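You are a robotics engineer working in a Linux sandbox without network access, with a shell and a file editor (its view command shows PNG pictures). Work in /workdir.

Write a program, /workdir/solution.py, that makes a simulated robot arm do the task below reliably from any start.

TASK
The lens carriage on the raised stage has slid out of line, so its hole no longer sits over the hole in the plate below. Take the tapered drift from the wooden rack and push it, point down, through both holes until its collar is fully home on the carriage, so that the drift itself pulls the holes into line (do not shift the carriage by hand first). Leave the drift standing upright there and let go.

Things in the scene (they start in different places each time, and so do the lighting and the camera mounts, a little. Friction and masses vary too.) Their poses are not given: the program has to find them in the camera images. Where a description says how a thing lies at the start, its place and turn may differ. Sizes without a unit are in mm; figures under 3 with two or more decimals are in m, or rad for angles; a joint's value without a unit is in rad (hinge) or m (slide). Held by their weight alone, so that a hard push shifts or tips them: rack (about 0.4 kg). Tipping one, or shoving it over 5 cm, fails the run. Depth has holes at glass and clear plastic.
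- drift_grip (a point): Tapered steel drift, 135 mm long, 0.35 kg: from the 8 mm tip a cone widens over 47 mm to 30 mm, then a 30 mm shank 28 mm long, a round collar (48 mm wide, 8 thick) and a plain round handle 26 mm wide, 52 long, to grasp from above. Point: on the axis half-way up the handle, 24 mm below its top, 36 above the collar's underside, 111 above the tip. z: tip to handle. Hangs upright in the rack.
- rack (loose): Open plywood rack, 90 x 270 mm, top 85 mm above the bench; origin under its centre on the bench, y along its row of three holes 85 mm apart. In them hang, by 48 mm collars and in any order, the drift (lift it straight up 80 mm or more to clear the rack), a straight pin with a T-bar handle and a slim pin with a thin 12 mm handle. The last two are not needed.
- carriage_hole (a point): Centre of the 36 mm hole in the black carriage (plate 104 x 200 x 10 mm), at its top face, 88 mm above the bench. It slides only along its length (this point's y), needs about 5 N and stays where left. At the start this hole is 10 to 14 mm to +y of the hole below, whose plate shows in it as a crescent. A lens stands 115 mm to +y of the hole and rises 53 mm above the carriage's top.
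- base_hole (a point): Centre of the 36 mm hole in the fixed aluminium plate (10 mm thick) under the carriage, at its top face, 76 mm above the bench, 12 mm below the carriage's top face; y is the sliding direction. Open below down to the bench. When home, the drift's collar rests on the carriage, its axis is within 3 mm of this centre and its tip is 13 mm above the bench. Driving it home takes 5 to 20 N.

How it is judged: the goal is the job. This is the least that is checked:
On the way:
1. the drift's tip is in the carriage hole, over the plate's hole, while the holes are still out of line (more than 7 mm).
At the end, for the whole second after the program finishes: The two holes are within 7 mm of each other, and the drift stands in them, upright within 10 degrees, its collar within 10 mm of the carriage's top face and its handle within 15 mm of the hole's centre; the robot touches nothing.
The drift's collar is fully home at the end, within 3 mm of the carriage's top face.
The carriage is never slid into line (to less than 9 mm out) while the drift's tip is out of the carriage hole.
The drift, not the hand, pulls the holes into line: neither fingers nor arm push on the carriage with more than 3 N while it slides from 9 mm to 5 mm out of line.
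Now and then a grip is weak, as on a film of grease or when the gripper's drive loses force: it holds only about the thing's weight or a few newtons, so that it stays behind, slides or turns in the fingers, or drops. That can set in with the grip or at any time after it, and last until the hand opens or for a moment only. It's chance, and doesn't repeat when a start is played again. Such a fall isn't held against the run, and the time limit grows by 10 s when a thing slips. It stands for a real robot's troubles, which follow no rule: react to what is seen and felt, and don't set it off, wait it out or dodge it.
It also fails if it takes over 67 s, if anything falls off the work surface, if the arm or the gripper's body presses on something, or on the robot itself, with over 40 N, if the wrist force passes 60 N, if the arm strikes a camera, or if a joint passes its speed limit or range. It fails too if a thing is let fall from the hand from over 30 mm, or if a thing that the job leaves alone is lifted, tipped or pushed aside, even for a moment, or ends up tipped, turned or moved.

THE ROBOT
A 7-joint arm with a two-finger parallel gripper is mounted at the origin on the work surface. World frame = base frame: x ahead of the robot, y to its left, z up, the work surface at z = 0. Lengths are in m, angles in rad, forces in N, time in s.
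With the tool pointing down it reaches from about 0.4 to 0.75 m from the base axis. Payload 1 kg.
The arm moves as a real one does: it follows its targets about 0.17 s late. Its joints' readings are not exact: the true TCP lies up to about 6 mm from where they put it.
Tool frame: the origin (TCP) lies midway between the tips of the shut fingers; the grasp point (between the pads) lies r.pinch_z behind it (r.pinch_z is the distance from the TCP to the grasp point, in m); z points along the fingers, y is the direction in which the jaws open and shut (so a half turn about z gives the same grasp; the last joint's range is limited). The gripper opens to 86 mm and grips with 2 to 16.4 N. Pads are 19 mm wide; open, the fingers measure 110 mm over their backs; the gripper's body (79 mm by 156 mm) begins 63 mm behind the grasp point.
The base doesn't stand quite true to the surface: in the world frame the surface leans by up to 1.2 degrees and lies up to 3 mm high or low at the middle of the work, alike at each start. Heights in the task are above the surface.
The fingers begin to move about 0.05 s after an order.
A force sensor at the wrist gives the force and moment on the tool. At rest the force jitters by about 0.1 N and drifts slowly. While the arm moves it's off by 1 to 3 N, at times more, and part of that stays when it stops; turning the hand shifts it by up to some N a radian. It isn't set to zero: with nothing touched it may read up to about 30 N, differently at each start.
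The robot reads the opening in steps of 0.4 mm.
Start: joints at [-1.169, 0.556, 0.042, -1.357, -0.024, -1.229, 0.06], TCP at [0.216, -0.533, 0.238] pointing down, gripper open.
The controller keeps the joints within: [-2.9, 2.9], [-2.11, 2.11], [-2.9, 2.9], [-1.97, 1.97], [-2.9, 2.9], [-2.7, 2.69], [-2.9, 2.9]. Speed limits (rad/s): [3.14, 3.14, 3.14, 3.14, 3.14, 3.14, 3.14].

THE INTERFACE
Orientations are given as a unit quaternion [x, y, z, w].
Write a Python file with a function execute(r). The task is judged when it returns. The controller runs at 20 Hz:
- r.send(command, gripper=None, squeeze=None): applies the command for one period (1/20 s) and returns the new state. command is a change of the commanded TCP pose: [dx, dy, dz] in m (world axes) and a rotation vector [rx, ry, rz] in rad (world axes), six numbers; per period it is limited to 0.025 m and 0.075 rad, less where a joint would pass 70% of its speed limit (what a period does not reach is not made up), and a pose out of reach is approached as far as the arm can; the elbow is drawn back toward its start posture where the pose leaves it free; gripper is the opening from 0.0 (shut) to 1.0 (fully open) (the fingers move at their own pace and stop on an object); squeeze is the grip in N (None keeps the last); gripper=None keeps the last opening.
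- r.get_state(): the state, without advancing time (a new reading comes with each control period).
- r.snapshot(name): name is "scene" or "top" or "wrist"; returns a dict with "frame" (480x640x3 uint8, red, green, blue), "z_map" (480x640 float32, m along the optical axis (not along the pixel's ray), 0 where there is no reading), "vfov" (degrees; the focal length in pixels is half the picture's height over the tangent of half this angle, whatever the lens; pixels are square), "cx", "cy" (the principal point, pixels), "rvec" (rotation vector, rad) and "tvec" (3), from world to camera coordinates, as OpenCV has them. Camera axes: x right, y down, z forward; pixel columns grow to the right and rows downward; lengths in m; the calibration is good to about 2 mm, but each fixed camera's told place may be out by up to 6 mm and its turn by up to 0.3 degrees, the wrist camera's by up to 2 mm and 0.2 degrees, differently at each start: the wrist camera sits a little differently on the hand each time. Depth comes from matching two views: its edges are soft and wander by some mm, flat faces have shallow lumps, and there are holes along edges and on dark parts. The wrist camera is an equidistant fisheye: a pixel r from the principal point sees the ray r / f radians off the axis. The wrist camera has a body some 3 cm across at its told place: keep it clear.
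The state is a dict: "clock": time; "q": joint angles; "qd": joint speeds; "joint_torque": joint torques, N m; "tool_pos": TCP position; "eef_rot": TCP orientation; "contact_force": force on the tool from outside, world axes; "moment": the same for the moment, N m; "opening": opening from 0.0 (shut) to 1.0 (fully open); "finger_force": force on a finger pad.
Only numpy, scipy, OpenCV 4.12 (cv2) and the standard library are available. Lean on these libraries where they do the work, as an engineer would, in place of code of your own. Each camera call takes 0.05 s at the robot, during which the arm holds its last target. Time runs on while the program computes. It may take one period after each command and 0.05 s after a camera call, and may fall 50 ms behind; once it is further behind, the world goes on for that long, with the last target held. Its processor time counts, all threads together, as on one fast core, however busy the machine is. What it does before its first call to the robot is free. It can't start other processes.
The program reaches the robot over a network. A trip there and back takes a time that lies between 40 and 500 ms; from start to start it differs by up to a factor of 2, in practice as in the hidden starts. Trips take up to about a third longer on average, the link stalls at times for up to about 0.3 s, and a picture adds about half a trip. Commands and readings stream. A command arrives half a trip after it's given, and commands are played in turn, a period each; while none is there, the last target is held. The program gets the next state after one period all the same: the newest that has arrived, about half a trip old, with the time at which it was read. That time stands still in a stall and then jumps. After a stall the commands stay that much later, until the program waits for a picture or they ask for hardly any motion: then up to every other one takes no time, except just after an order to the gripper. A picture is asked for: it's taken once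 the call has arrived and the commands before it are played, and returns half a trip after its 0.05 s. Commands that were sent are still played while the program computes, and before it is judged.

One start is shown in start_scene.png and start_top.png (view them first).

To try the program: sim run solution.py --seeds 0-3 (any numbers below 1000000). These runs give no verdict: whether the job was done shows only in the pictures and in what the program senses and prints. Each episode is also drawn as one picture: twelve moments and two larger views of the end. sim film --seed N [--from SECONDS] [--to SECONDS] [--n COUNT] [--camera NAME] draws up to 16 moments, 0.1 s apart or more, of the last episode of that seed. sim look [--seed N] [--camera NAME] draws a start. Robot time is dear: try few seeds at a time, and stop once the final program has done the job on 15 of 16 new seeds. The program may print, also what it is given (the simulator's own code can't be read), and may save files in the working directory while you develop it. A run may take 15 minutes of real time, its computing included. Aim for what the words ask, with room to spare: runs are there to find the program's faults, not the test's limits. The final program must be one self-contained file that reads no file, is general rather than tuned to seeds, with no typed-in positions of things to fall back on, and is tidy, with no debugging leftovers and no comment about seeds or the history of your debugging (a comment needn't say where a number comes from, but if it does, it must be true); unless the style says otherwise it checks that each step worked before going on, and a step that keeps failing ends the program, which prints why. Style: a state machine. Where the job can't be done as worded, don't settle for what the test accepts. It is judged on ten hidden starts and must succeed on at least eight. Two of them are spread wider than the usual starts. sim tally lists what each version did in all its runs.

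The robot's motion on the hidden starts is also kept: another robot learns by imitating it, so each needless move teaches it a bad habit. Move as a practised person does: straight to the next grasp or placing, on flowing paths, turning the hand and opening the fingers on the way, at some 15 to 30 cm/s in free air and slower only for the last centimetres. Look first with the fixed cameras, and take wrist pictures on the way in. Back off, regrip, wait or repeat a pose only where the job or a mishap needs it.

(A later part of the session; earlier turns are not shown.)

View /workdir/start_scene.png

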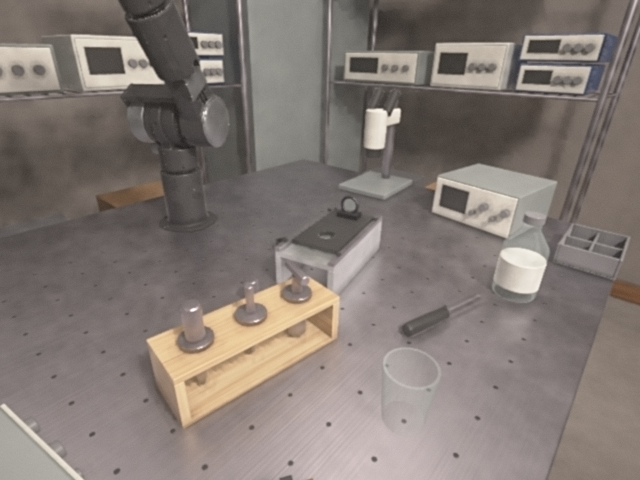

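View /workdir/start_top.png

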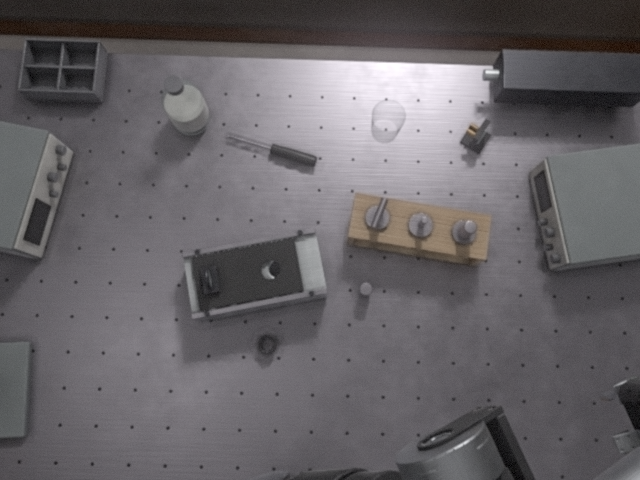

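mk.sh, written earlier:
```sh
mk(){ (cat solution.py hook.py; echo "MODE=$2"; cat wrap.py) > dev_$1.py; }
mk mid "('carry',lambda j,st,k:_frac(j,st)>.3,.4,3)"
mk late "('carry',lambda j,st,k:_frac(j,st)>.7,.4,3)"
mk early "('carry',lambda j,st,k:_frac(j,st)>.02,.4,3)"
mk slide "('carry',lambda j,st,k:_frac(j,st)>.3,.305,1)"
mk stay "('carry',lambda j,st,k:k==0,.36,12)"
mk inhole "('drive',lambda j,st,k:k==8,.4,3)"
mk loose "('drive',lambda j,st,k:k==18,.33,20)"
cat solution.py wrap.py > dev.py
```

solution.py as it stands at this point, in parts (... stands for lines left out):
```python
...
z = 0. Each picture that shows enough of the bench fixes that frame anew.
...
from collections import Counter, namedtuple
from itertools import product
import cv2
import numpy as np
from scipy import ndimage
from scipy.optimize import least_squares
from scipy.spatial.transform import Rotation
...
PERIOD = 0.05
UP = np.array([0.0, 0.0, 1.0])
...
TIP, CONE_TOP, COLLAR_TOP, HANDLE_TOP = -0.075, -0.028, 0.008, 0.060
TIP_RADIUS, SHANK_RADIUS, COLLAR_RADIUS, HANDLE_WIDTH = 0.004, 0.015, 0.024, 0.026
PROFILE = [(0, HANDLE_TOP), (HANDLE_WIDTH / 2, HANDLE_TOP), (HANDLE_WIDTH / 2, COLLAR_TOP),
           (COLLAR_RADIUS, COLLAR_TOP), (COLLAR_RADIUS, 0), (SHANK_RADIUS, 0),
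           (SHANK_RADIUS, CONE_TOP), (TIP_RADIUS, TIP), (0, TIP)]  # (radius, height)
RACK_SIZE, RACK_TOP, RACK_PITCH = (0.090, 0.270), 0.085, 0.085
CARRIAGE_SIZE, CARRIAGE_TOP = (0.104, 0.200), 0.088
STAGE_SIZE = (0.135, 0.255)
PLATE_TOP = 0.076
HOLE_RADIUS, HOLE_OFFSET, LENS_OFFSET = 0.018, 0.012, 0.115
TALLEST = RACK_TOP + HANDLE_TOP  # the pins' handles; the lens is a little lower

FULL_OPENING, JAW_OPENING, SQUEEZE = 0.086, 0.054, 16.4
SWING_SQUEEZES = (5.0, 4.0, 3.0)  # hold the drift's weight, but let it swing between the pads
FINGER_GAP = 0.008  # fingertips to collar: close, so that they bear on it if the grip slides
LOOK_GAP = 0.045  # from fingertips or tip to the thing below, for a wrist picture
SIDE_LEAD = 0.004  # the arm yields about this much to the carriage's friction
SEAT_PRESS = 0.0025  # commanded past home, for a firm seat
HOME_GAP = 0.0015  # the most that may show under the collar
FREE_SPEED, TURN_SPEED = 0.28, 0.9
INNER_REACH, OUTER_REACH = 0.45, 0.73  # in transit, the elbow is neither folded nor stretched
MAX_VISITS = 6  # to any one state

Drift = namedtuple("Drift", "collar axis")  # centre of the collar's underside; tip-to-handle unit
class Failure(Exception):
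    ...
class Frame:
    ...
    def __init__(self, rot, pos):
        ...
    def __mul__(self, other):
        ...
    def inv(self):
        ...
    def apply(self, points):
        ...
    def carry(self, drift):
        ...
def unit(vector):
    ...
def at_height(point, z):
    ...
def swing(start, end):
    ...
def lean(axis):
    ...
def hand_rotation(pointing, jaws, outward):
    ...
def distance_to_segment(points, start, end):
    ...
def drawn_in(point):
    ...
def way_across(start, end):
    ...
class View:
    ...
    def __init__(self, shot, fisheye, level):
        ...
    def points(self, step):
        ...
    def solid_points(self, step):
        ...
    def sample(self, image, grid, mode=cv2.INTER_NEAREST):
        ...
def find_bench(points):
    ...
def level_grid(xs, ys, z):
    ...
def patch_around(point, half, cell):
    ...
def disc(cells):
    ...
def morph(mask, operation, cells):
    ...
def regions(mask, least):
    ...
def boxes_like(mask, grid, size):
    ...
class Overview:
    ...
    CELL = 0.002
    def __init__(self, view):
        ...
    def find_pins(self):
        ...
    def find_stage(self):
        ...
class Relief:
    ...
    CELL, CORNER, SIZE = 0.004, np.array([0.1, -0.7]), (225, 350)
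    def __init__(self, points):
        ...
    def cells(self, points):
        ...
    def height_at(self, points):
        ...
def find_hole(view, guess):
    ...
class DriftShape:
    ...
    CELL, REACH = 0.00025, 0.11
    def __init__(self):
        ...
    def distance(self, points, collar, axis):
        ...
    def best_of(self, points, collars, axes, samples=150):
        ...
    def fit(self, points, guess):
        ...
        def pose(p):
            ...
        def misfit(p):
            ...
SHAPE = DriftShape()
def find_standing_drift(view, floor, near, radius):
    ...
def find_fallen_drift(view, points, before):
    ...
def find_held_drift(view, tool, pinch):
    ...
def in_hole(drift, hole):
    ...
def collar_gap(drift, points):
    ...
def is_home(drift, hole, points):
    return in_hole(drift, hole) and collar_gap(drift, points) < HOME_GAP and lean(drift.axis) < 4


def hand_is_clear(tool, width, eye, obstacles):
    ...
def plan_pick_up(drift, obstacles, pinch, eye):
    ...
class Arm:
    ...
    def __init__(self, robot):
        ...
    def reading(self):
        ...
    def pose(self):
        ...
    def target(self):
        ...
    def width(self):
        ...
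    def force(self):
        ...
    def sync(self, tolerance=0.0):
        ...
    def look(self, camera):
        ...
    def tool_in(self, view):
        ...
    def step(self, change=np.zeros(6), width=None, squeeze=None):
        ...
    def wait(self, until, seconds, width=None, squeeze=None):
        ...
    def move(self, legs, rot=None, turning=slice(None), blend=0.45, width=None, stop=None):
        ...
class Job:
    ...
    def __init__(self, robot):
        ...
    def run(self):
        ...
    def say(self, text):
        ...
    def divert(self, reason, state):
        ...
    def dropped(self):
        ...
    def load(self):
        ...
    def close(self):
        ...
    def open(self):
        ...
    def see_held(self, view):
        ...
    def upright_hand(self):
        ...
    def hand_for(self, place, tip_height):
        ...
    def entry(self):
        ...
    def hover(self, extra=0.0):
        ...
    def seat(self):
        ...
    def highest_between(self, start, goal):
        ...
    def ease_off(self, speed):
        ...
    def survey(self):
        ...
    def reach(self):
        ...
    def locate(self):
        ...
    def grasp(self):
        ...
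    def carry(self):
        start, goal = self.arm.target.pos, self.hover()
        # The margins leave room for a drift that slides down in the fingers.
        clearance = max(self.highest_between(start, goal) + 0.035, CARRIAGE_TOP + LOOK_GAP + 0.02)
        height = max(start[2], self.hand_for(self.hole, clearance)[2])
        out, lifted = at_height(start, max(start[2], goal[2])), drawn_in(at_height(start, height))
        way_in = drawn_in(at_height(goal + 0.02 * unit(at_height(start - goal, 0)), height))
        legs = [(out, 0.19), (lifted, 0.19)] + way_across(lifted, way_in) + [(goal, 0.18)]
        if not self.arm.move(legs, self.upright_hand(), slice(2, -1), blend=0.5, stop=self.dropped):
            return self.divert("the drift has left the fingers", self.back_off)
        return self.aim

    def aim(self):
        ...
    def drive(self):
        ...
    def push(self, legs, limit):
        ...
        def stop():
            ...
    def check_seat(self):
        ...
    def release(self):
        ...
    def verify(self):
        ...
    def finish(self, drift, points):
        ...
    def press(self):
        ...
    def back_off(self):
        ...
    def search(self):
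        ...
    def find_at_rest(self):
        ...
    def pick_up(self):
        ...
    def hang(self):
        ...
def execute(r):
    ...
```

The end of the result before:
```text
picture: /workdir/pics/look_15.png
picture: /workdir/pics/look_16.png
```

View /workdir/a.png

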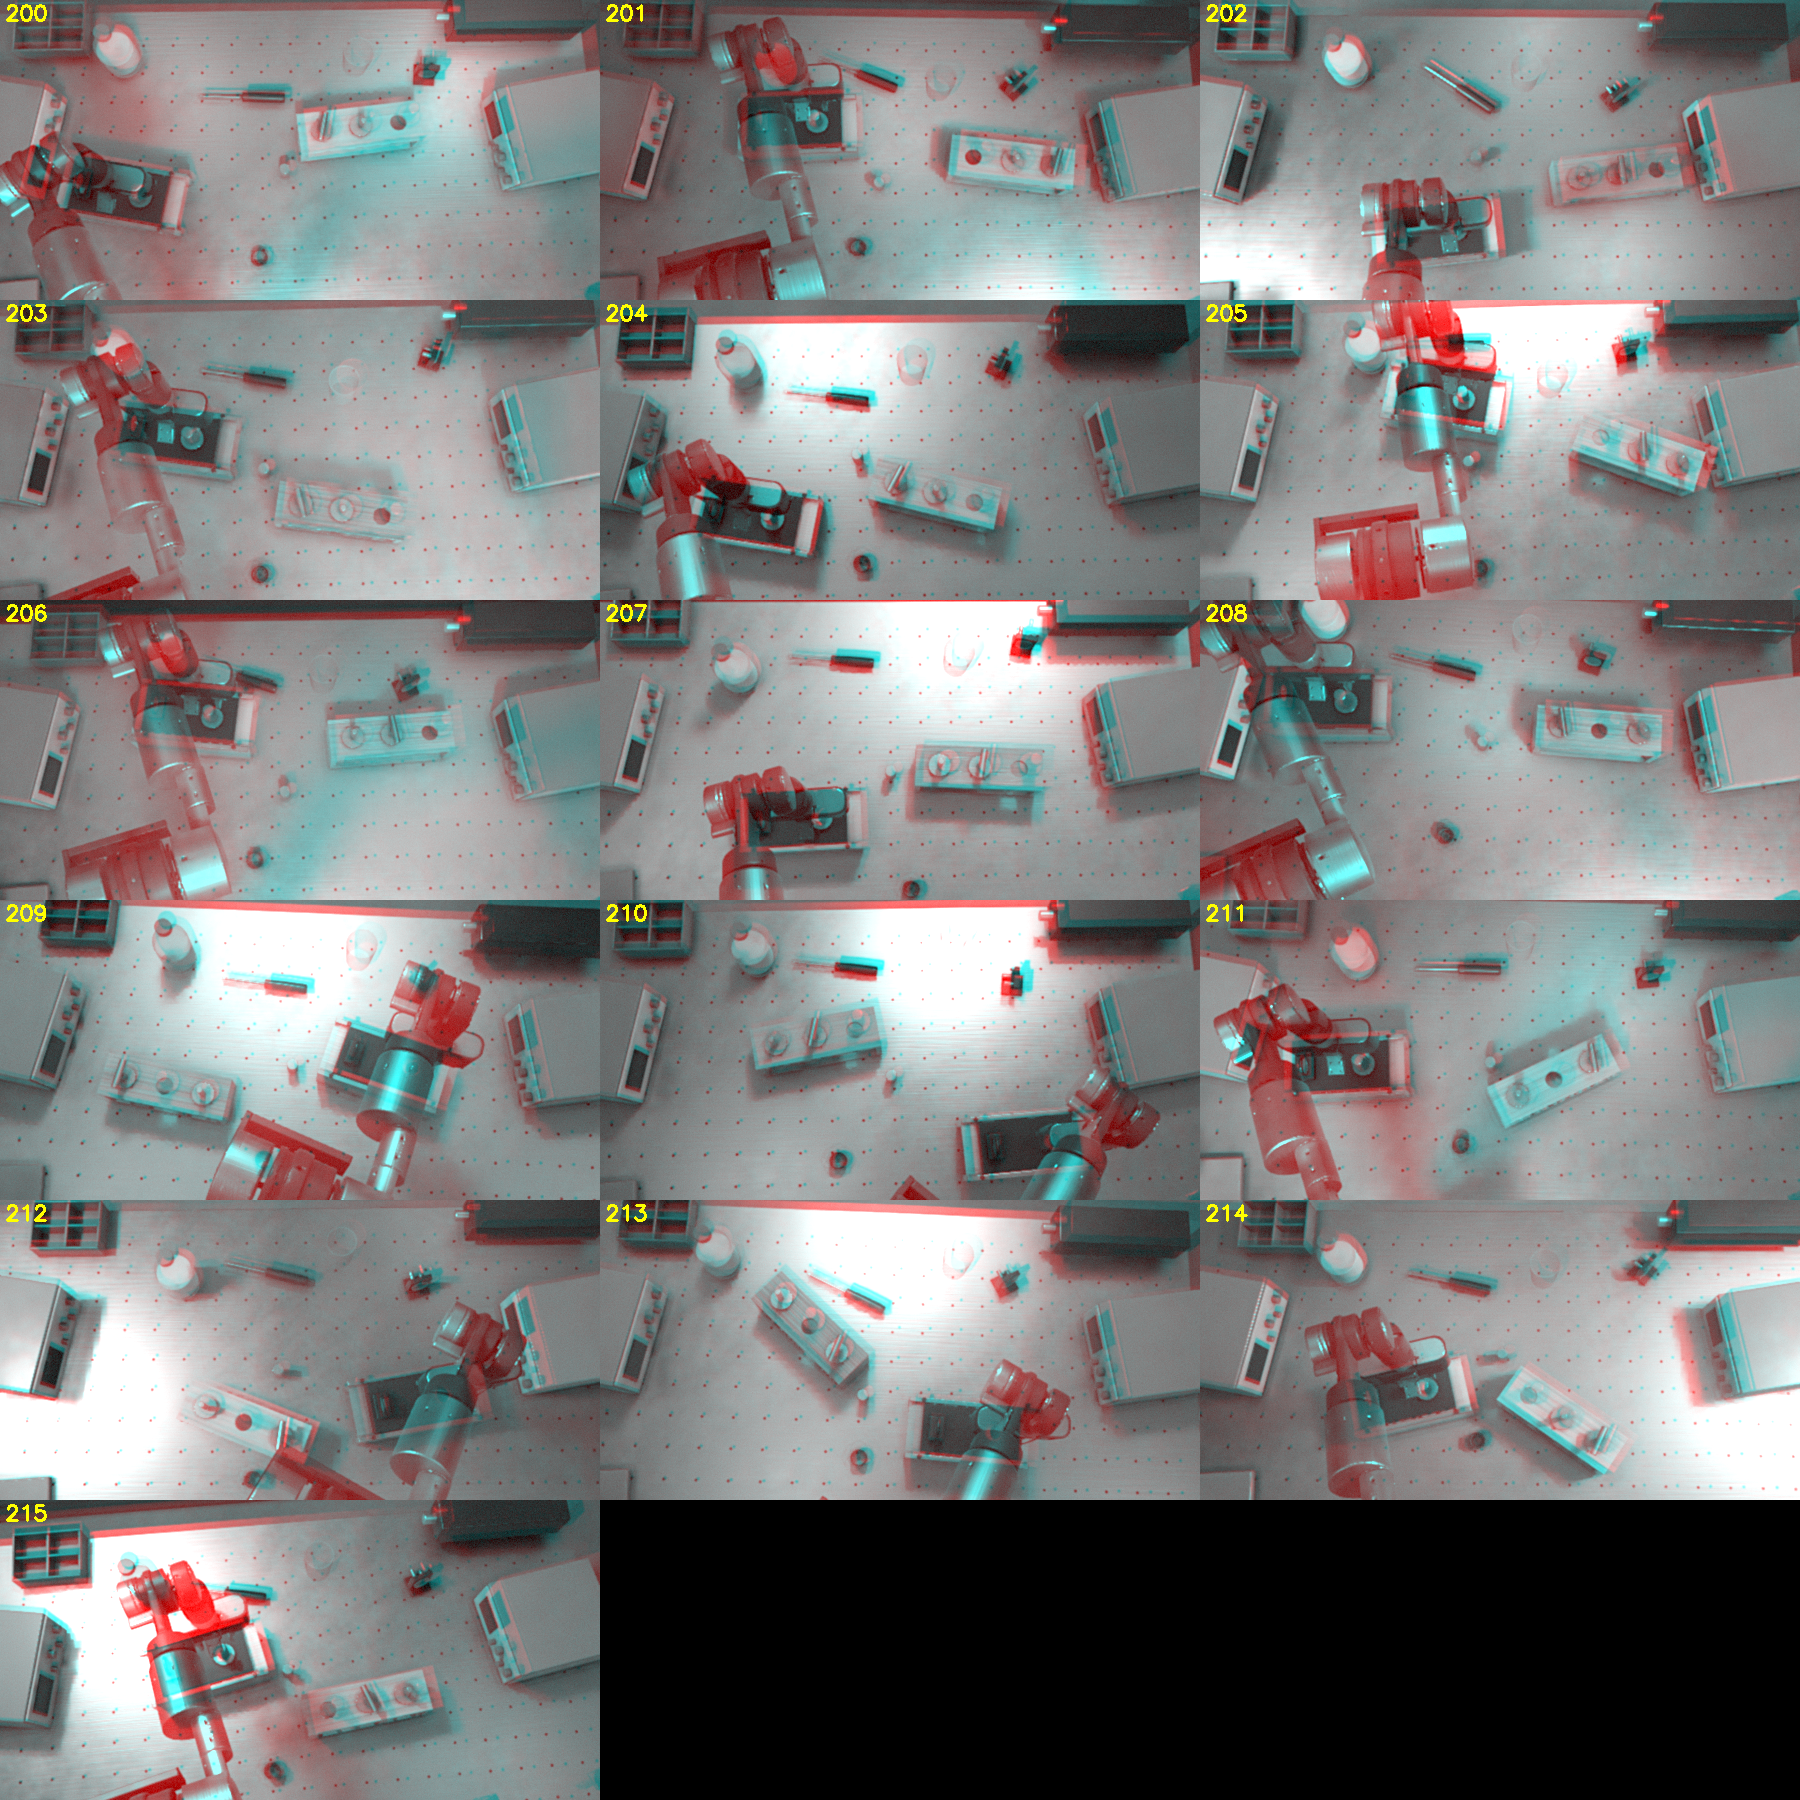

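```bash
cd /workdir; for s in $(seq 200 215); do sim film --seed $s --n 2 --camera top; done > looks.txt; python3 - <<'E'
import cv2,glob,re,numpy as np
L=re.findall(r'/workdir\S+png',open('looks.txt').read());o=[]
for s,l in zip(range(200,216),L):
    a=cv2.imread(l)
    if s==200: print(a.shape);cv2.imwrite('b.png',a)
    h,w=a.shape[:2];W=int(round(h*4/3))
    g=lambda x:cv2.cvtColor(x,cv2.COLOR_BGR2GRAY).astype(np.float32)
    A,B=g(a[:,:W]),g(a[:,W:2*W]);A*=np.median(B)/np.median(A)
    im=cv2.resize(np.clip(np.dstack([B,B,A])*1.2,0,255).astype(np.uint8),(600,450))[50:350].copy();cv2.putText(im,str(s),(5,20),0,.7,(0,255,255),2);o.append(im)
o+=[o[0]*0]*2
cv2.imwrite('a.png',np.vstack([np.hstack(o[i:i+3]) for i in range(0,18,3)]))
E
```

View /workdir/a.png

```text
(450, 1200, 3)
```

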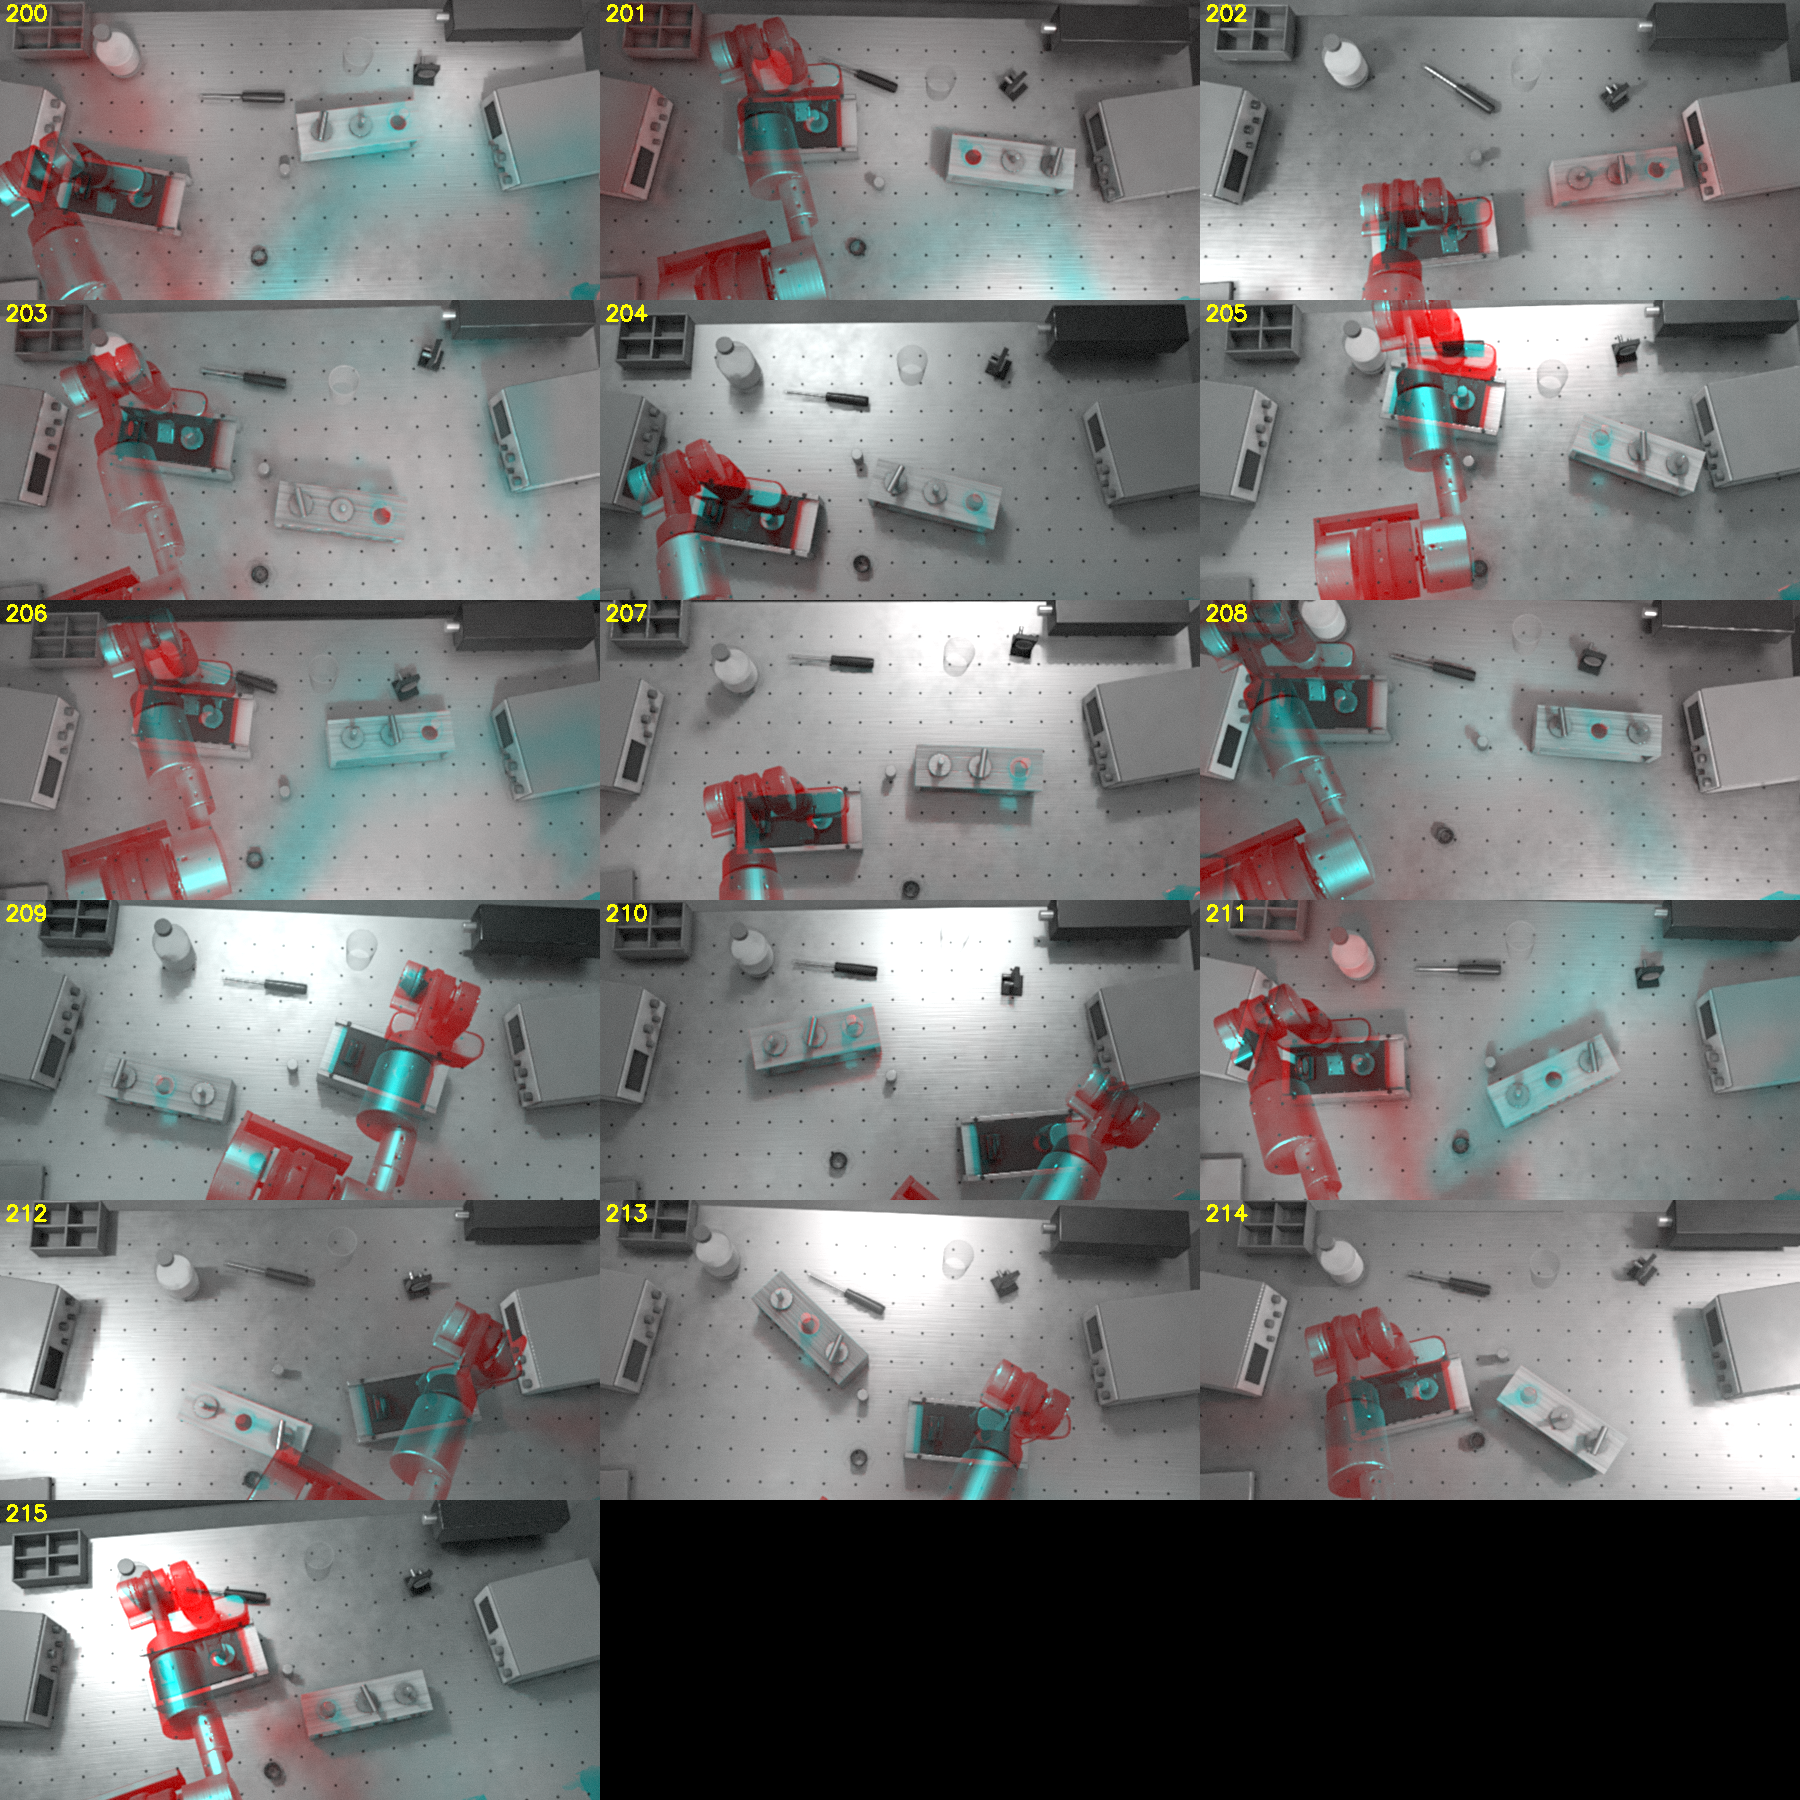

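```bash
cd /workdir; python3 - <<'E'
import pickle,glob,numpy as np
from scipy.spatial.transform import Rotation as R
np.set_printoptions(precision=1,suppress=True,linewidth=200)
for f in sorted(glob.glob('data/r_2241*'))+['data/r_223405_5984.pkl']:
    log,_=pickle.load(open(f,'rb'));S=[l[3] for l in log];k=next(i for i,s in enumerate(S) if s['finger_force']>13)
    p0=S[k]['tool_pos'];rad=np.r_[p0[:2],0]/np.hypot(*p0[:2]);r0=R.from_quat(S[k]['eef_rot']);f0=S[k-4]['contact_force']
    P=np.array([s['tool_pos']-p0 for s in S[k:k+17]])*1e3;T=np.array([s['tool_pos']+R.from_quat(s['eef_rot']).apply([0,0,.03])-p0-r0.apply([0,0,.03]) for s in S[k:k+17]])*1e3
    print(f,round(np.hypot(*p0[:2]),2));print(' z  ',P[4:,2]);print(' rad',(T@rad)[4:]);print(' tan',(T@np.cross([0,0,1],rad))[4:]);print(' Fr ',np.array([(s['contact_force']-f0)@rad for s in S[k+4:k+17]]))
E
sim film --seed 210 --from 4.3 --to 9.1 --n 16 --camera scene
```

```text
data/r_224131_31967.pkl 0.51
 z   [-0.  -0.  -0.  -0.  -0.   0.   1.   5.4 13.  21.6 30.  38.6 47.6]
 rad [ 0.1  0.   0.1  0.1 -1.1 -3.4 -3.9 -4.4 -4.2 -3.8 -3.8 -4.5 -4.7]
 tan [ 0.  -0.  -0.   0.   0.3  0.7  0.8  0.6  0.7  1.1  1.3  1.4  1.6]
 Fr  [ 1.5  1.9  1.8  2.2  1.8  1.   2.6  2.6  1.7 -0.  -0.4 -0.5 -0.4]
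data/r_224135_31966.pkl 0.63
 z   [ 0.   0.   0.   0.   0.1  0.6  3.1  9.5 18.8 28.8 38.2 47.1 56.2]
 rad [ 0.1  0.1  0.  -0.4 -2.5 -3.4 -3.7 -4.  -3.4 -2.6 -1.8 -1.8 -2.1]
 tan [-0.1 -0.1 -0.1 -0.2 -0.5 -0.3  0.   0.1 -0.2 -0.8 -1.3 -1.5 -1.5]
 Fr  [ 1.6  1.4  1.1  1.7  0.   0.6  1.5 -0.  -1.1 -0.2 -0.1  0.4  0.5]
data/r_224137_31971.pkl 0.54
 z   [-0.  -0.  -0.   0.   0.   0.1  0.6  2.7  8.3 16.4 25.3 34.  42.9]
 rad [ 0.   0.   0.   0.  -0.  -1.2 -3.4 -3.5 -3.4 -2.8 -1.6 -0.9 -1. ]
 tan [-0.  -0.  -0.  -0.  -0.   0.1  0.3  0.5  0.3 -0.  -0.2 -0.1 -0.1]
 Fr  [ 0.8  0.3 -0.  -0.3  0.7  0.2 -0.9  0.8  0.7  0.5  0.3  0.7 -0.1]
data/r_224138_31964.pkl 0.63
 z   [ 0.  -0.  -0.   0.   0.   0.   0.2  2.   7.6 16.6 26.6 36.1 45.1]
 rad [ 0.1  0.   0.1  0.1 -0.2 -1.9 -3.2 -3.7 -4.5 -4.2 -3.3 -2.6 -2.6]
 tan [-0.  -0.  -0.  -0.  -0.1 -0.4 -0.5  0.1  0.7  0.5 -0.2 -0.9 -1.2]
 Fr  [ 0.6  0.9  0.9  0.8  1.4  0.7  1.3  2.  -0.2 -0.9 -0.5 -0.4 -0. ]
data/r_224153_595.pkl 0.69
 z   [ 0.  -0.  -0.  -0.   0.   0.1  0.4  2.6  8.9 18.9 30.  40.1 49.1]
 rad [ 0.   0.   0.   0.  -0.5 -2.6 -3.7 -5.  -6.  -4.8 -2.9 -1.8 -2.2]
 tan [-0.  -0.  -0.  -0.1 -0.2 -0.8 -0.5 -0.1 -0.1 -0.8 -1.7 -2.8 -3.6]
 Fr  [ 0.6  0.8  1.1  1.   1.2  0.9  1.2  0.8 -0.6 -0.7 -1.4  0.6  0.3]
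data/r_224157_868.pkl 0.52
 z   [-0.  -0.  -0.  -0.  -0.   0.   0.2  1.8  7.1 15.3 23.9 32.4 41.1]
 rad [ 0.1  0.1  0.1  0.1  0.  -1.1 -3.6 -4.8 -4.9 -4.2 -3.3 -2.8 -2.9]
 tan [-0.  -0.  -0.  -0.  -0.  -0.3 -0.7 -0.4 -0.3 -0.6 -0.9 -1.  -0.9]
 Fr  [ 0.9  0.5  0.4  0.4  0.9  0.6 -0.1  0.2  0.4 -0.2  0.4  0.2 -0.3]
data/r_224157_955.pkl 0.6
 z   [-0.  -0.  -0.   0.   0.   0.2  1.2  5.8 14.  23.7 33.  41.8 50.8]
 rad [ 0.1  0.1  0.   0.  -0.7 -2.9 -3.7 -3.7 -3.3 -2.7 -1.9 -1.5 -1.9]
 tan [-0.1 -0.  -0.  -0.   0.2  0.8  1.2  1.   0.5  0.3  0.5  0.8  0.7]
 Fr  [ 0.9  0.5  0.4  0.7  1.1  0.3  1.6  1.2 -0.8 -0.7  0.1 -0.8 -0.9]
data/r_224157_958.pkl 0.65
 z   [-0.  -0.  -0.  -0.  -0.   0.   0.1  0.7  3.8 11.1 21.2 31.5 41. ]
 rad [ 0.   0.   0.   0.1  0.  -0.1 -1.8 -3.9 -4.3 -4.1 -3.1 -1.2 -0.5]
 tan [-0.  -0.  -0.   0.  -0.   0.   0.1  0.2  0.6  0.5  0.3  0.2  0. ]
 Fr  [ 0.3  0.3 -0.1 -0.3 -0.3  0.7  0.2  0.2  0.5 -0.1 -1.4  0.7  0.5]
data/r_223405_5984.pkl 0.51
 z   [-0.  -0.  -0.  -0.  -0.   0.3  3.3 10.8 20.5 30.4 40.4 50.7 61.4]
 rad [ 0.   0.   0.   0.  -0.1 -3.5 -8.7 -8.5 -5.8 -4.4 -4.7 -4.9 -4.5]
 tan [-0.  -0.  -0.   0.   0.1  1.2  1.9  1.7  1.   1.   1.6  1.7  1.2]
 Fr  [-0.7 -0.9 -0.9 -0.7  1.6  2.  -1.3 -1.2  1.1  0.9  0.3 -0.3  0. ]
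picture: /workdir/pics/part_17_210.png
```

View /workdir/pics/part_17_210.png

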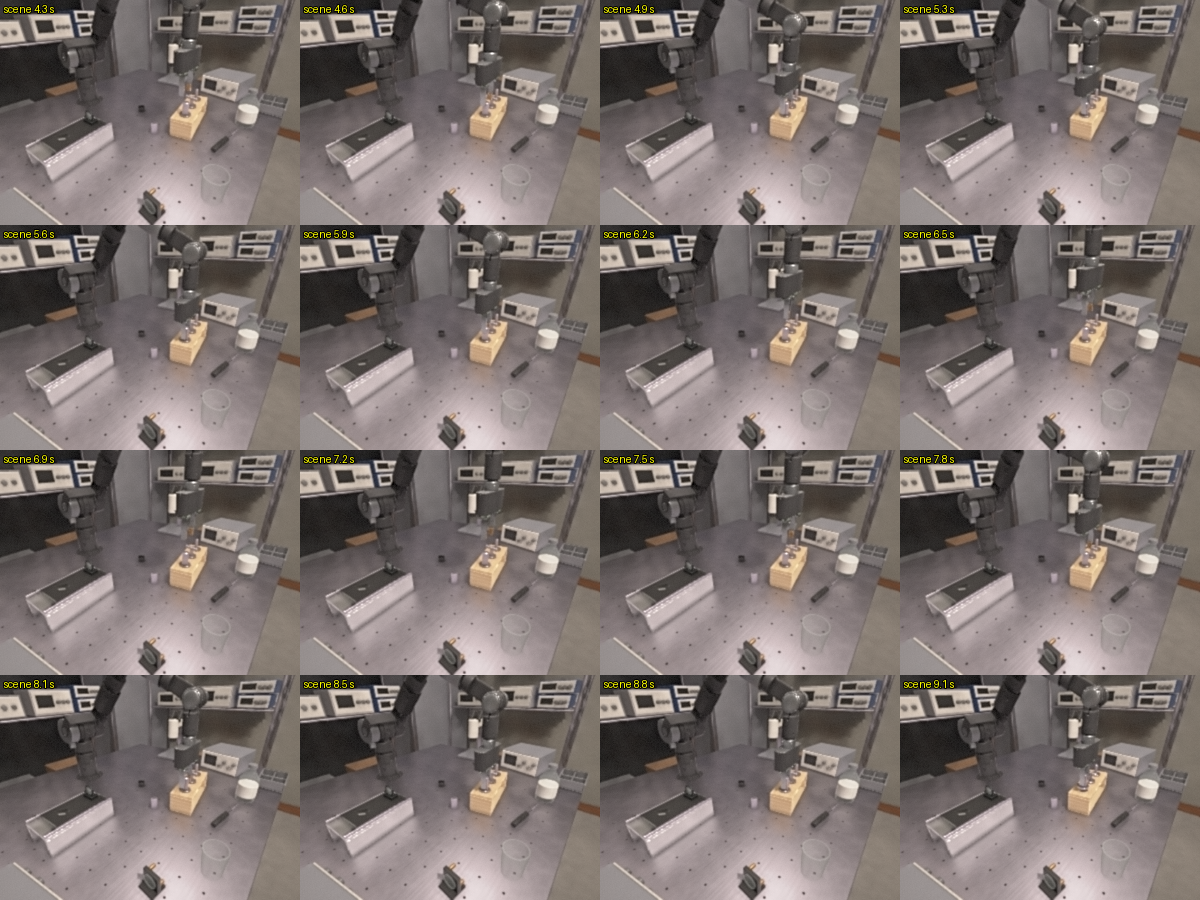

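```bash
cd /workdir; cp solution.py v22.py; python3 - <<'E'
s=open('solution.py').read()
def rep(a,b,n=1):
    global s
    assert s.count(a)==n,(a,s.count(a))
    s=s.replace(a,b)
rep("SEAT_PRESS = 0.0025","LIFT_LEAD = 0.003  # the arm sways about this much toward its base as a lift begins\nSEAT_PRESS = 0.0025")
rep('''        legs = [(out, 0.19), (lifted, 0.19)] + way_across(lifted, way_in) + [(goal, 0.18)]
        if not self.arm.move(legs, self.upright_hand(), slice(2, -1),''','''        eased = start + LIFT_LEAD * unit(at_height(start, 0)) + 0.006 * UP  # lest the shank drag the rack
        legs = [(eased, 0.04), (out + 0.006 * UP, 0.19), (lifted, 0.19)]
        legs += way_across(lifted, way_in) + [(goal, 0.18)]
        if not self.arm.move(legs, self.upright_hand(), slice(3, -1),''')
rep("(out + 0.006 * UP, 0.19)","(out, 0.19)")
rep("        height = max(start[2], self.hand_for(self.hole, clearance)[2])\n        out, lifted = at_height(start, max(start[2], goal[2])), drawn_in(at_height(start, height))\n",
"        out = at_height(start, max(start[2] + 0.006, goal[2]))\n        height = max(out[2], self.hand_for(self.hole, clearance)[2])\n        lifted = drawn_in(at_height(start, height))\n")
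open('solution.py','w').write(s)
E
. ./mk.sh; sim run dev.py --seeds 210-213 | grep -E 'seed.*ran|peaks|done|left|moved|Stop|Err'; sim tally | tail -1
cat > t10.py <<'E'
import pickle,glob,numpy as np
from scipy.spatial.transform import Rotation as R
np.set_printoptions(precision=1,suppress=True,linewidth=200)
for f in sorted(glob.glob('data/r_*'))[-4:]:
    log,_=pickle.load(open(f,'rb'));S=[l[3] for l in log];k=next(i for i,s in enumerate(S) if s['finger_force']>13)
    p0=S[k]['tool_pos'];rad=np.r_[p0[:2],0]/np.hypot(*p0[:2]);r0=R.from_quat(S[k]['eef_rot'])
    T=np.array([s['tool_pos']+R.from_quat(s['eef_rot']).apply([0,0,.03])-p0-r0.apply([0,0,.03]) for s in S[k+6:k+22]])*1e3
    print(f,round(np.hypot(*p0[:2]),2));print(' z  ',T[:,2]);print(' rad',(T@rad))
E
python3 t10.py
```

```text
seed 210: ran (14.47 s, 0.28 s of it while the program computed)
  peaks (forces smoothed over 0.04 s; joint_speed as a share of its limit): {'wrist_N': 12.56, 'joint_speed': 0.18}
     13.1 s  done: collar -0.6 mm from the carriage, drift leaning 2.2 degrees
seed 211: ran (13.3 s, 0.12 s of it while the program computed)
  peaks (forces smoothed over 0.04 s; joint_speed as a share of its limit): {'wrist_N': 9.47, 'joint_speed': 0.18}
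     11.9 s  done: collar -0.3 mm from the carriage, drift leaning 0.8 degrees
seed 212: ran (14.28 s, 0.19 s of it while the program computed)
  peaks (forces smoothed over 0.04 s; joint_speed as a share of its limit): {'wrist_N': 19.3, 'joint_speed': 0.21}
     12.9 s  done: collar -0.4 mm from the carriage, drift leaning 0.2 degrees
seed 213: ran (14.57 s, 0.11 s of it while the program computed)
  peaks (forces smoothed over 0.04 s; joint_speed as a share of its limit): {'wrist_N': 19.03, 'joint_speed': 0.19}
     13.2 s  done: collar -0.2 mm from the carriage, drift leaning 0.3 degrees
The program as it stands hasn't run.
data/r_224659_32762.pkl 0.66
 z   [-0.  -0.  -0.  -0.   0.   0.3  1.4  3.8  8.2 15.5 25.2 35.4 44.9 53.8 62.8 72.1]
 rad [ 0.   0.   0.  -0.1 -0.7 -2.6 -2.7 -2.7 -2.7 -2.4 -1.3  0.2  0.7  0.1 -0.4 -0.5]
data/r_224662_32759.pkl 0.64
 z   [-0.  -0.  -0.   0.   0.   0.3  1.3  3.7  7.8 15.  24.6 34.6 43.9 52.8 61.9 71.3]
 rad [ 0.   0.   0.  -0.  -0.2 -1.7 -2.2 -2.  -2.2 -1.7 -0.6  0.8  1.3  0.6  0.2  0.1]
data/r_224662_32763.pkl 0.53
 z   [ 0.   0.   0.   0.   0.1  0.2  1.   3.2  8.1 15.7 24.2 32.7 41.4 50.5 59.8 69.1]
 rad [ 0.1  0.1  0.1  0.  -0.8 -2.9 -2.8 -2.9 -2.8 -2.5 -1.9 -1.3 -1.4 -1.7 -1.8 -1.8]
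data/r_224662_32764.pkl 0.44
 z   [-0.  -0.  -0.  -0.   0.   0.2  1.4  4.2  9.6 16.7 24.2 32.3 40.8 49.7 58.9 68.1]
 rad [ 0.   0.   0.1 -0.  -1.3 -2.4 -2.5 -2.6 -2.3 -1.8 -1.5 -1.7 -2.  -1.9 -1.8 -1.9]
```

```bash
cd /workdir; sim tally | tail -2; sed -i 's/and lean(drift.axis) < 4$/and lean(drift.axis) < 6/' solution.py; grep -n "lean(drift.axis) < 6" solution.py; awk 'length>110' solution.py; grep -n -i "dbg\|seed" solution.py; md5sum solution.py; G=' s  (survey|reach|locate|grasp|carry|aim|drive|check_seat|release|verify)$|printed|drawn'; sim run solution.py --seeds 300-307 | grep -Ev "$G"; sim tally | tail -1
```

```text
version 23, dev.py: 4 runs, on seeds 210-213; peak wrist force 19 N, highest fall 0 mm, largest shift of a thing to be left alone 0 mm
The program as it stands hasn't run.
441:    return in_hole(drift, hole) and collar_gap(drift, points) < HOME_GAP and lean(drift.axis) < 6
14b06b54ac7e6e9d7ceea428cb936ff7  solution.py
seed 300: ran (14.32 s, 0.07 s of it while the program computed)
  peaks (forces smoothed over 0.04 s; joint_speed as a share of its limit): {'wrist_N': 13.85, 'joint_speed': 0.2}
     13.0 s  done: collar -0.3 mm from the carriage, drift leaning 0.1 degrees
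seed 301: ran (13.43 s, 0.11 s of it while the program computed)
  peaks (forces smoothed over 0.04 s; joint_speed as a share of its limit): {'wrist_N': 12.35, 'joint_speed': 0.3}
     12.1 s  done: collar -0.3 mm from the carriage, drift leaning 0.4 degrees
seed 302: ran (15.97 s, 0.05 s of it while the program computed)
  peaks (forces smoothed over 0.04 s; joint_speed as a share of its limit): {'wrist_N': 15.61, 'joint_speed': 0.21}
     14.6 s  done: collar -0.3 mm from the carriage, drift leaning 0.3 degrees
seed 303: ran (15.44 s, 0.05 s of it while the program computed)
  peaks (forces smoothed over 0.04 s; joint_speed as a share of its limit): {'wrist_N': 16.55, 'joint_speed': 0.2}
     14.1 s  done: collar -0.3 mm from the carriage, drift leaning 0.5 degrees
seed 304: ran (12.87 s, 0.07 s of it while the program computed)
  peaks (forces smoothed over 0.04 s; joint_speed as a share of its limit): {'wrist_N': 10.54, 'joint_speed': 0.16}
     11.5 s  done: collar -0.6 mm from the carriage, drift leaning 0.9 degrees
seed 305: ran (15.73 s, 0.07 s of it while the program computed)
  peaks (forces smoothed over 0.04 s; joint_speed as a share of its limit): {'wrist_N': 16.13, 'joint_speed': 0.26}
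     14.4 s  done: collar -0.3 mm from the carriage, drift leaning 0.2 degrees
seed 306: ran (15.25 s, 0.08 s of it while the program computed)
  peaks (forces smoothed over 0.04 s; joint_speed as a share of its limit): {'wrist_N': 20.03, 'joint_speed': 0.23}
     13.9 s  done: collar -0.2 mm from the carriage, drift leaning 0.5 degrees
seed 307: ran (14.1 s, 0.15 s of it while the program computed)
  peaks (forces smoothed over 0.04 s; joint_speed as a share of its limit): {'wrist_N': 9.63, 'joint_speed': 0.17}
     12.7 s  done: collar -0.3 mm from the carriage, drift leaning 0.4 degrees
8 run
version 24, solution.py as it stands: 8 runs, on seeds 300-307; peak wrist force 20 N, highest fall 0 mm, largest shift of a thing to be left alone 1 mm
```

```bash
cd /workdir; G=' s  (survey|reach|locate|grasp|carry|aim|drive|check_seat|release|verify)$|printed|drawn'; sim run solution.py --seeds 308-315 | grep -Ev "$G"; sim tally | tail -1; python3 - <<'E'
import cv2,glob,numpy as np
ims=[cv2.imread(glob.glob('pics/film_*_%d.png'%s)[0])[760:1020,100:480] for s in range(300,316)]
cv2.imwrite('a.png',np.vstack([np.hstack(ims[i:i+4]) for i in range(0,16,4)]))
E
```

View /workdir/a.png

```text
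seed 308: ran (14.49 s, 0.08 s of it while the program computed)
  peaks (forces smoothed over 0.04 s; joint_speed as a share of its limit): {'wrist_N': 10.61, 'joint_speed': 0.19}
     13.1 s  done: collar -0.4 mm from the carriage, drift leaning 0.2 degrees
seed 309: ran (13.43 s, 0.08 s of it while the program computed)
  peaks (forces smoothed over 0.04 s; joint_speed as a share of its limit): {'wrist_N': 19.08, 'joint_speed': 0.22}
     12.1 s  done: collar -0.2 mm from the carriage, drift leaning 0.6 degrees
seed 310: ran (13.58 s, 0.13 s of it while the program computed)
  peaks (forces smoothed over 0.04 s; joint_speed as a share of its limit): {'wrist_N': 11.77, 'joint_speed': 0.21}
     12.2 s  done: collar -0.4 mm from the carriage, drift leaning 0.7 degrees
seed 311: ran (13.52 s, 0.08 s of it while the program computed)
  peaks (forces smoothed over 0.04 s; joint_speed as a share of its limit): {'wrist_N': 15.95, 'joint_speed': 0.18}
     12.2 s  done: collar -0.1 mm from the carriage, drift leaning 0.8 degrees
seed 312: ran (13.71 s, 0.1 s of it while the program computed)
  peaks (forces smoothed over 0.04 s; joint_speed as a share of its limit): {'wrist_N': 6.57, 'joint_speed': 0.22}
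     12.3 s  done: collar -0.3 mm from the carriage, drift leaning 0.2 degrees
seed 313: ran (13.7 s, 0.19 s of it while the program computed)
  peaks (forces smoothed over 0.04 s; joint_speed as a share of its limit): {'wrist_N': 16.51, 'joint_speed': 0.16}
     12.3 s  done: collar -0.1 mm from the carriage, drift leaning 0.8 degrees
seed 314: ran (14.04 s, 0.07 s of it while the program computed)
  peaks (forces smoothed over 0.04 s; joint_speed as a share of its limit): {'wrist_N': 15.49, 'joint_speed': 0.18}
     12.7 s  done: collar -0.4 mm from the carriage, drift leaning 0.6 degrees
seed 315: ran (15.9 s, 0.06 s of it while the program computed)
  peaks (forces smoothed over 0.04 s; joint_speed as a share of its limit): {'wrist_N': 12.25, 'joint_speed': 0.14}
      5.8 s    the drift has left the fingers
      5.8 s  back_off
      6.5 s  search
     14.5 s  done: collar -0.4 mm from the carriage, drift leaning 0.4 degrees
8 run
version 24, solution.py as it stands: 16 runs, on seeds 300-315; peak wrist force 20 N, highest fall 0 mm, largest shift of a thing to be left alone 2 mm
```

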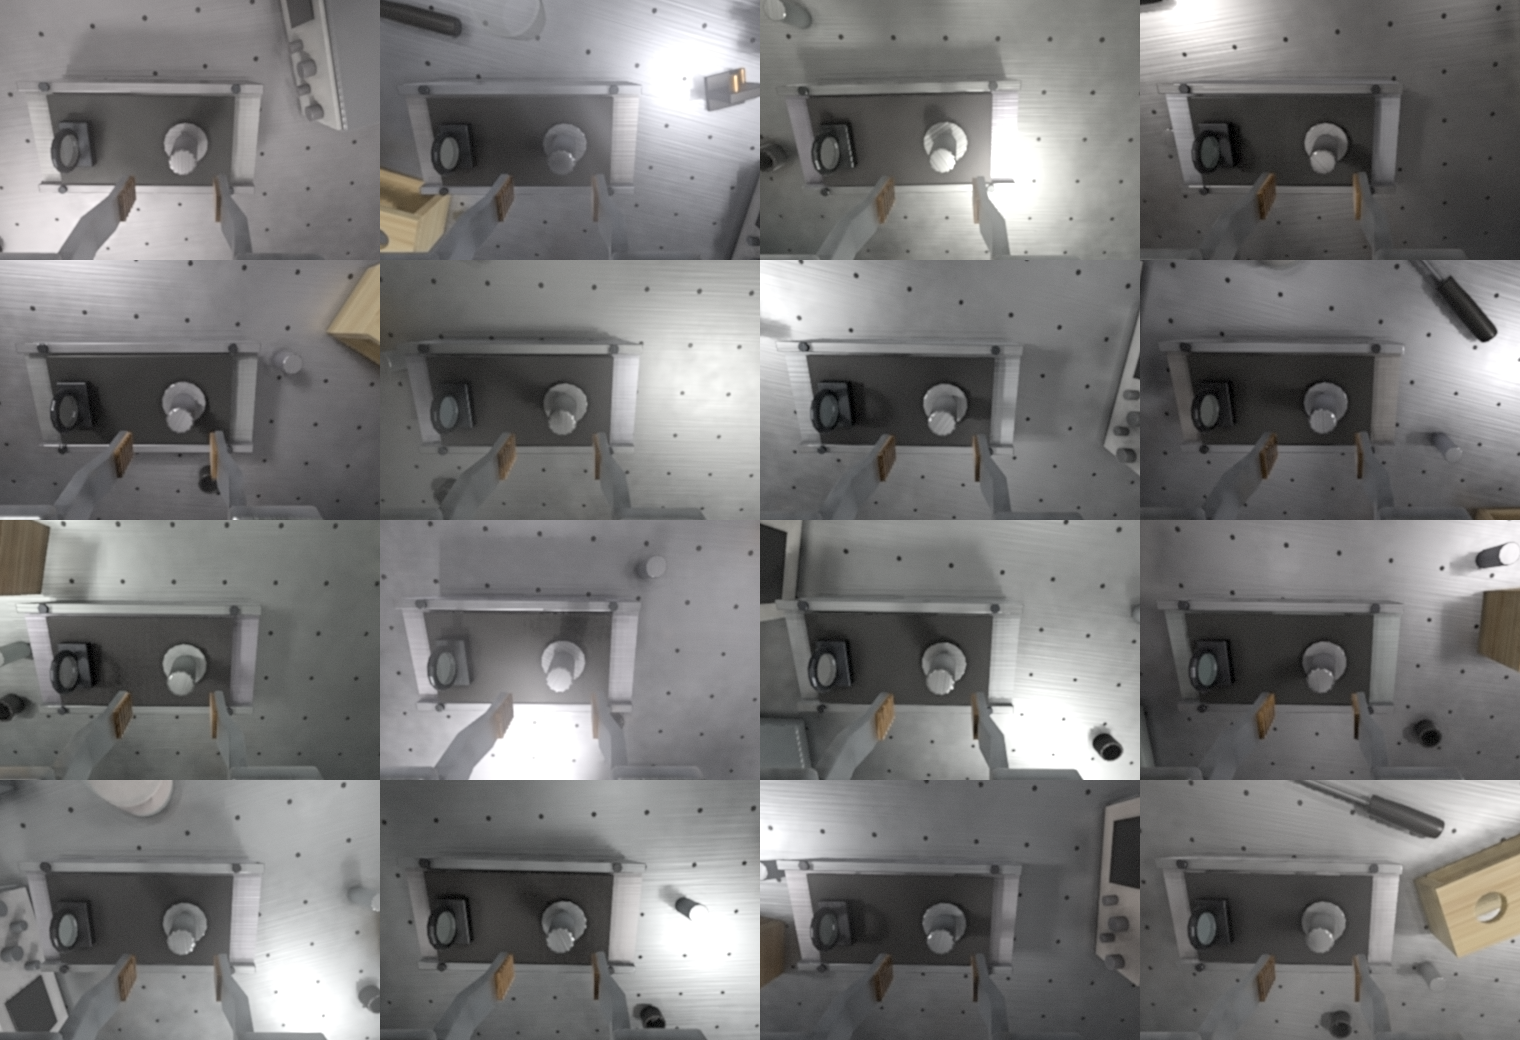

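```bash
cd /workdir; mkdir -p dev && for f in *.py *.sh a.png b.png looks.txt data; do [ "$f" != solution.py ] && mv "$f" dev/; done; rm -rf __pycache__; md5sum solution.py; ls
```

```text
14b06b54ac7e6e9d7ceea428cb936ff7  solution.py
dev
pics
solution.py
start_scene.png
start_top.png
```

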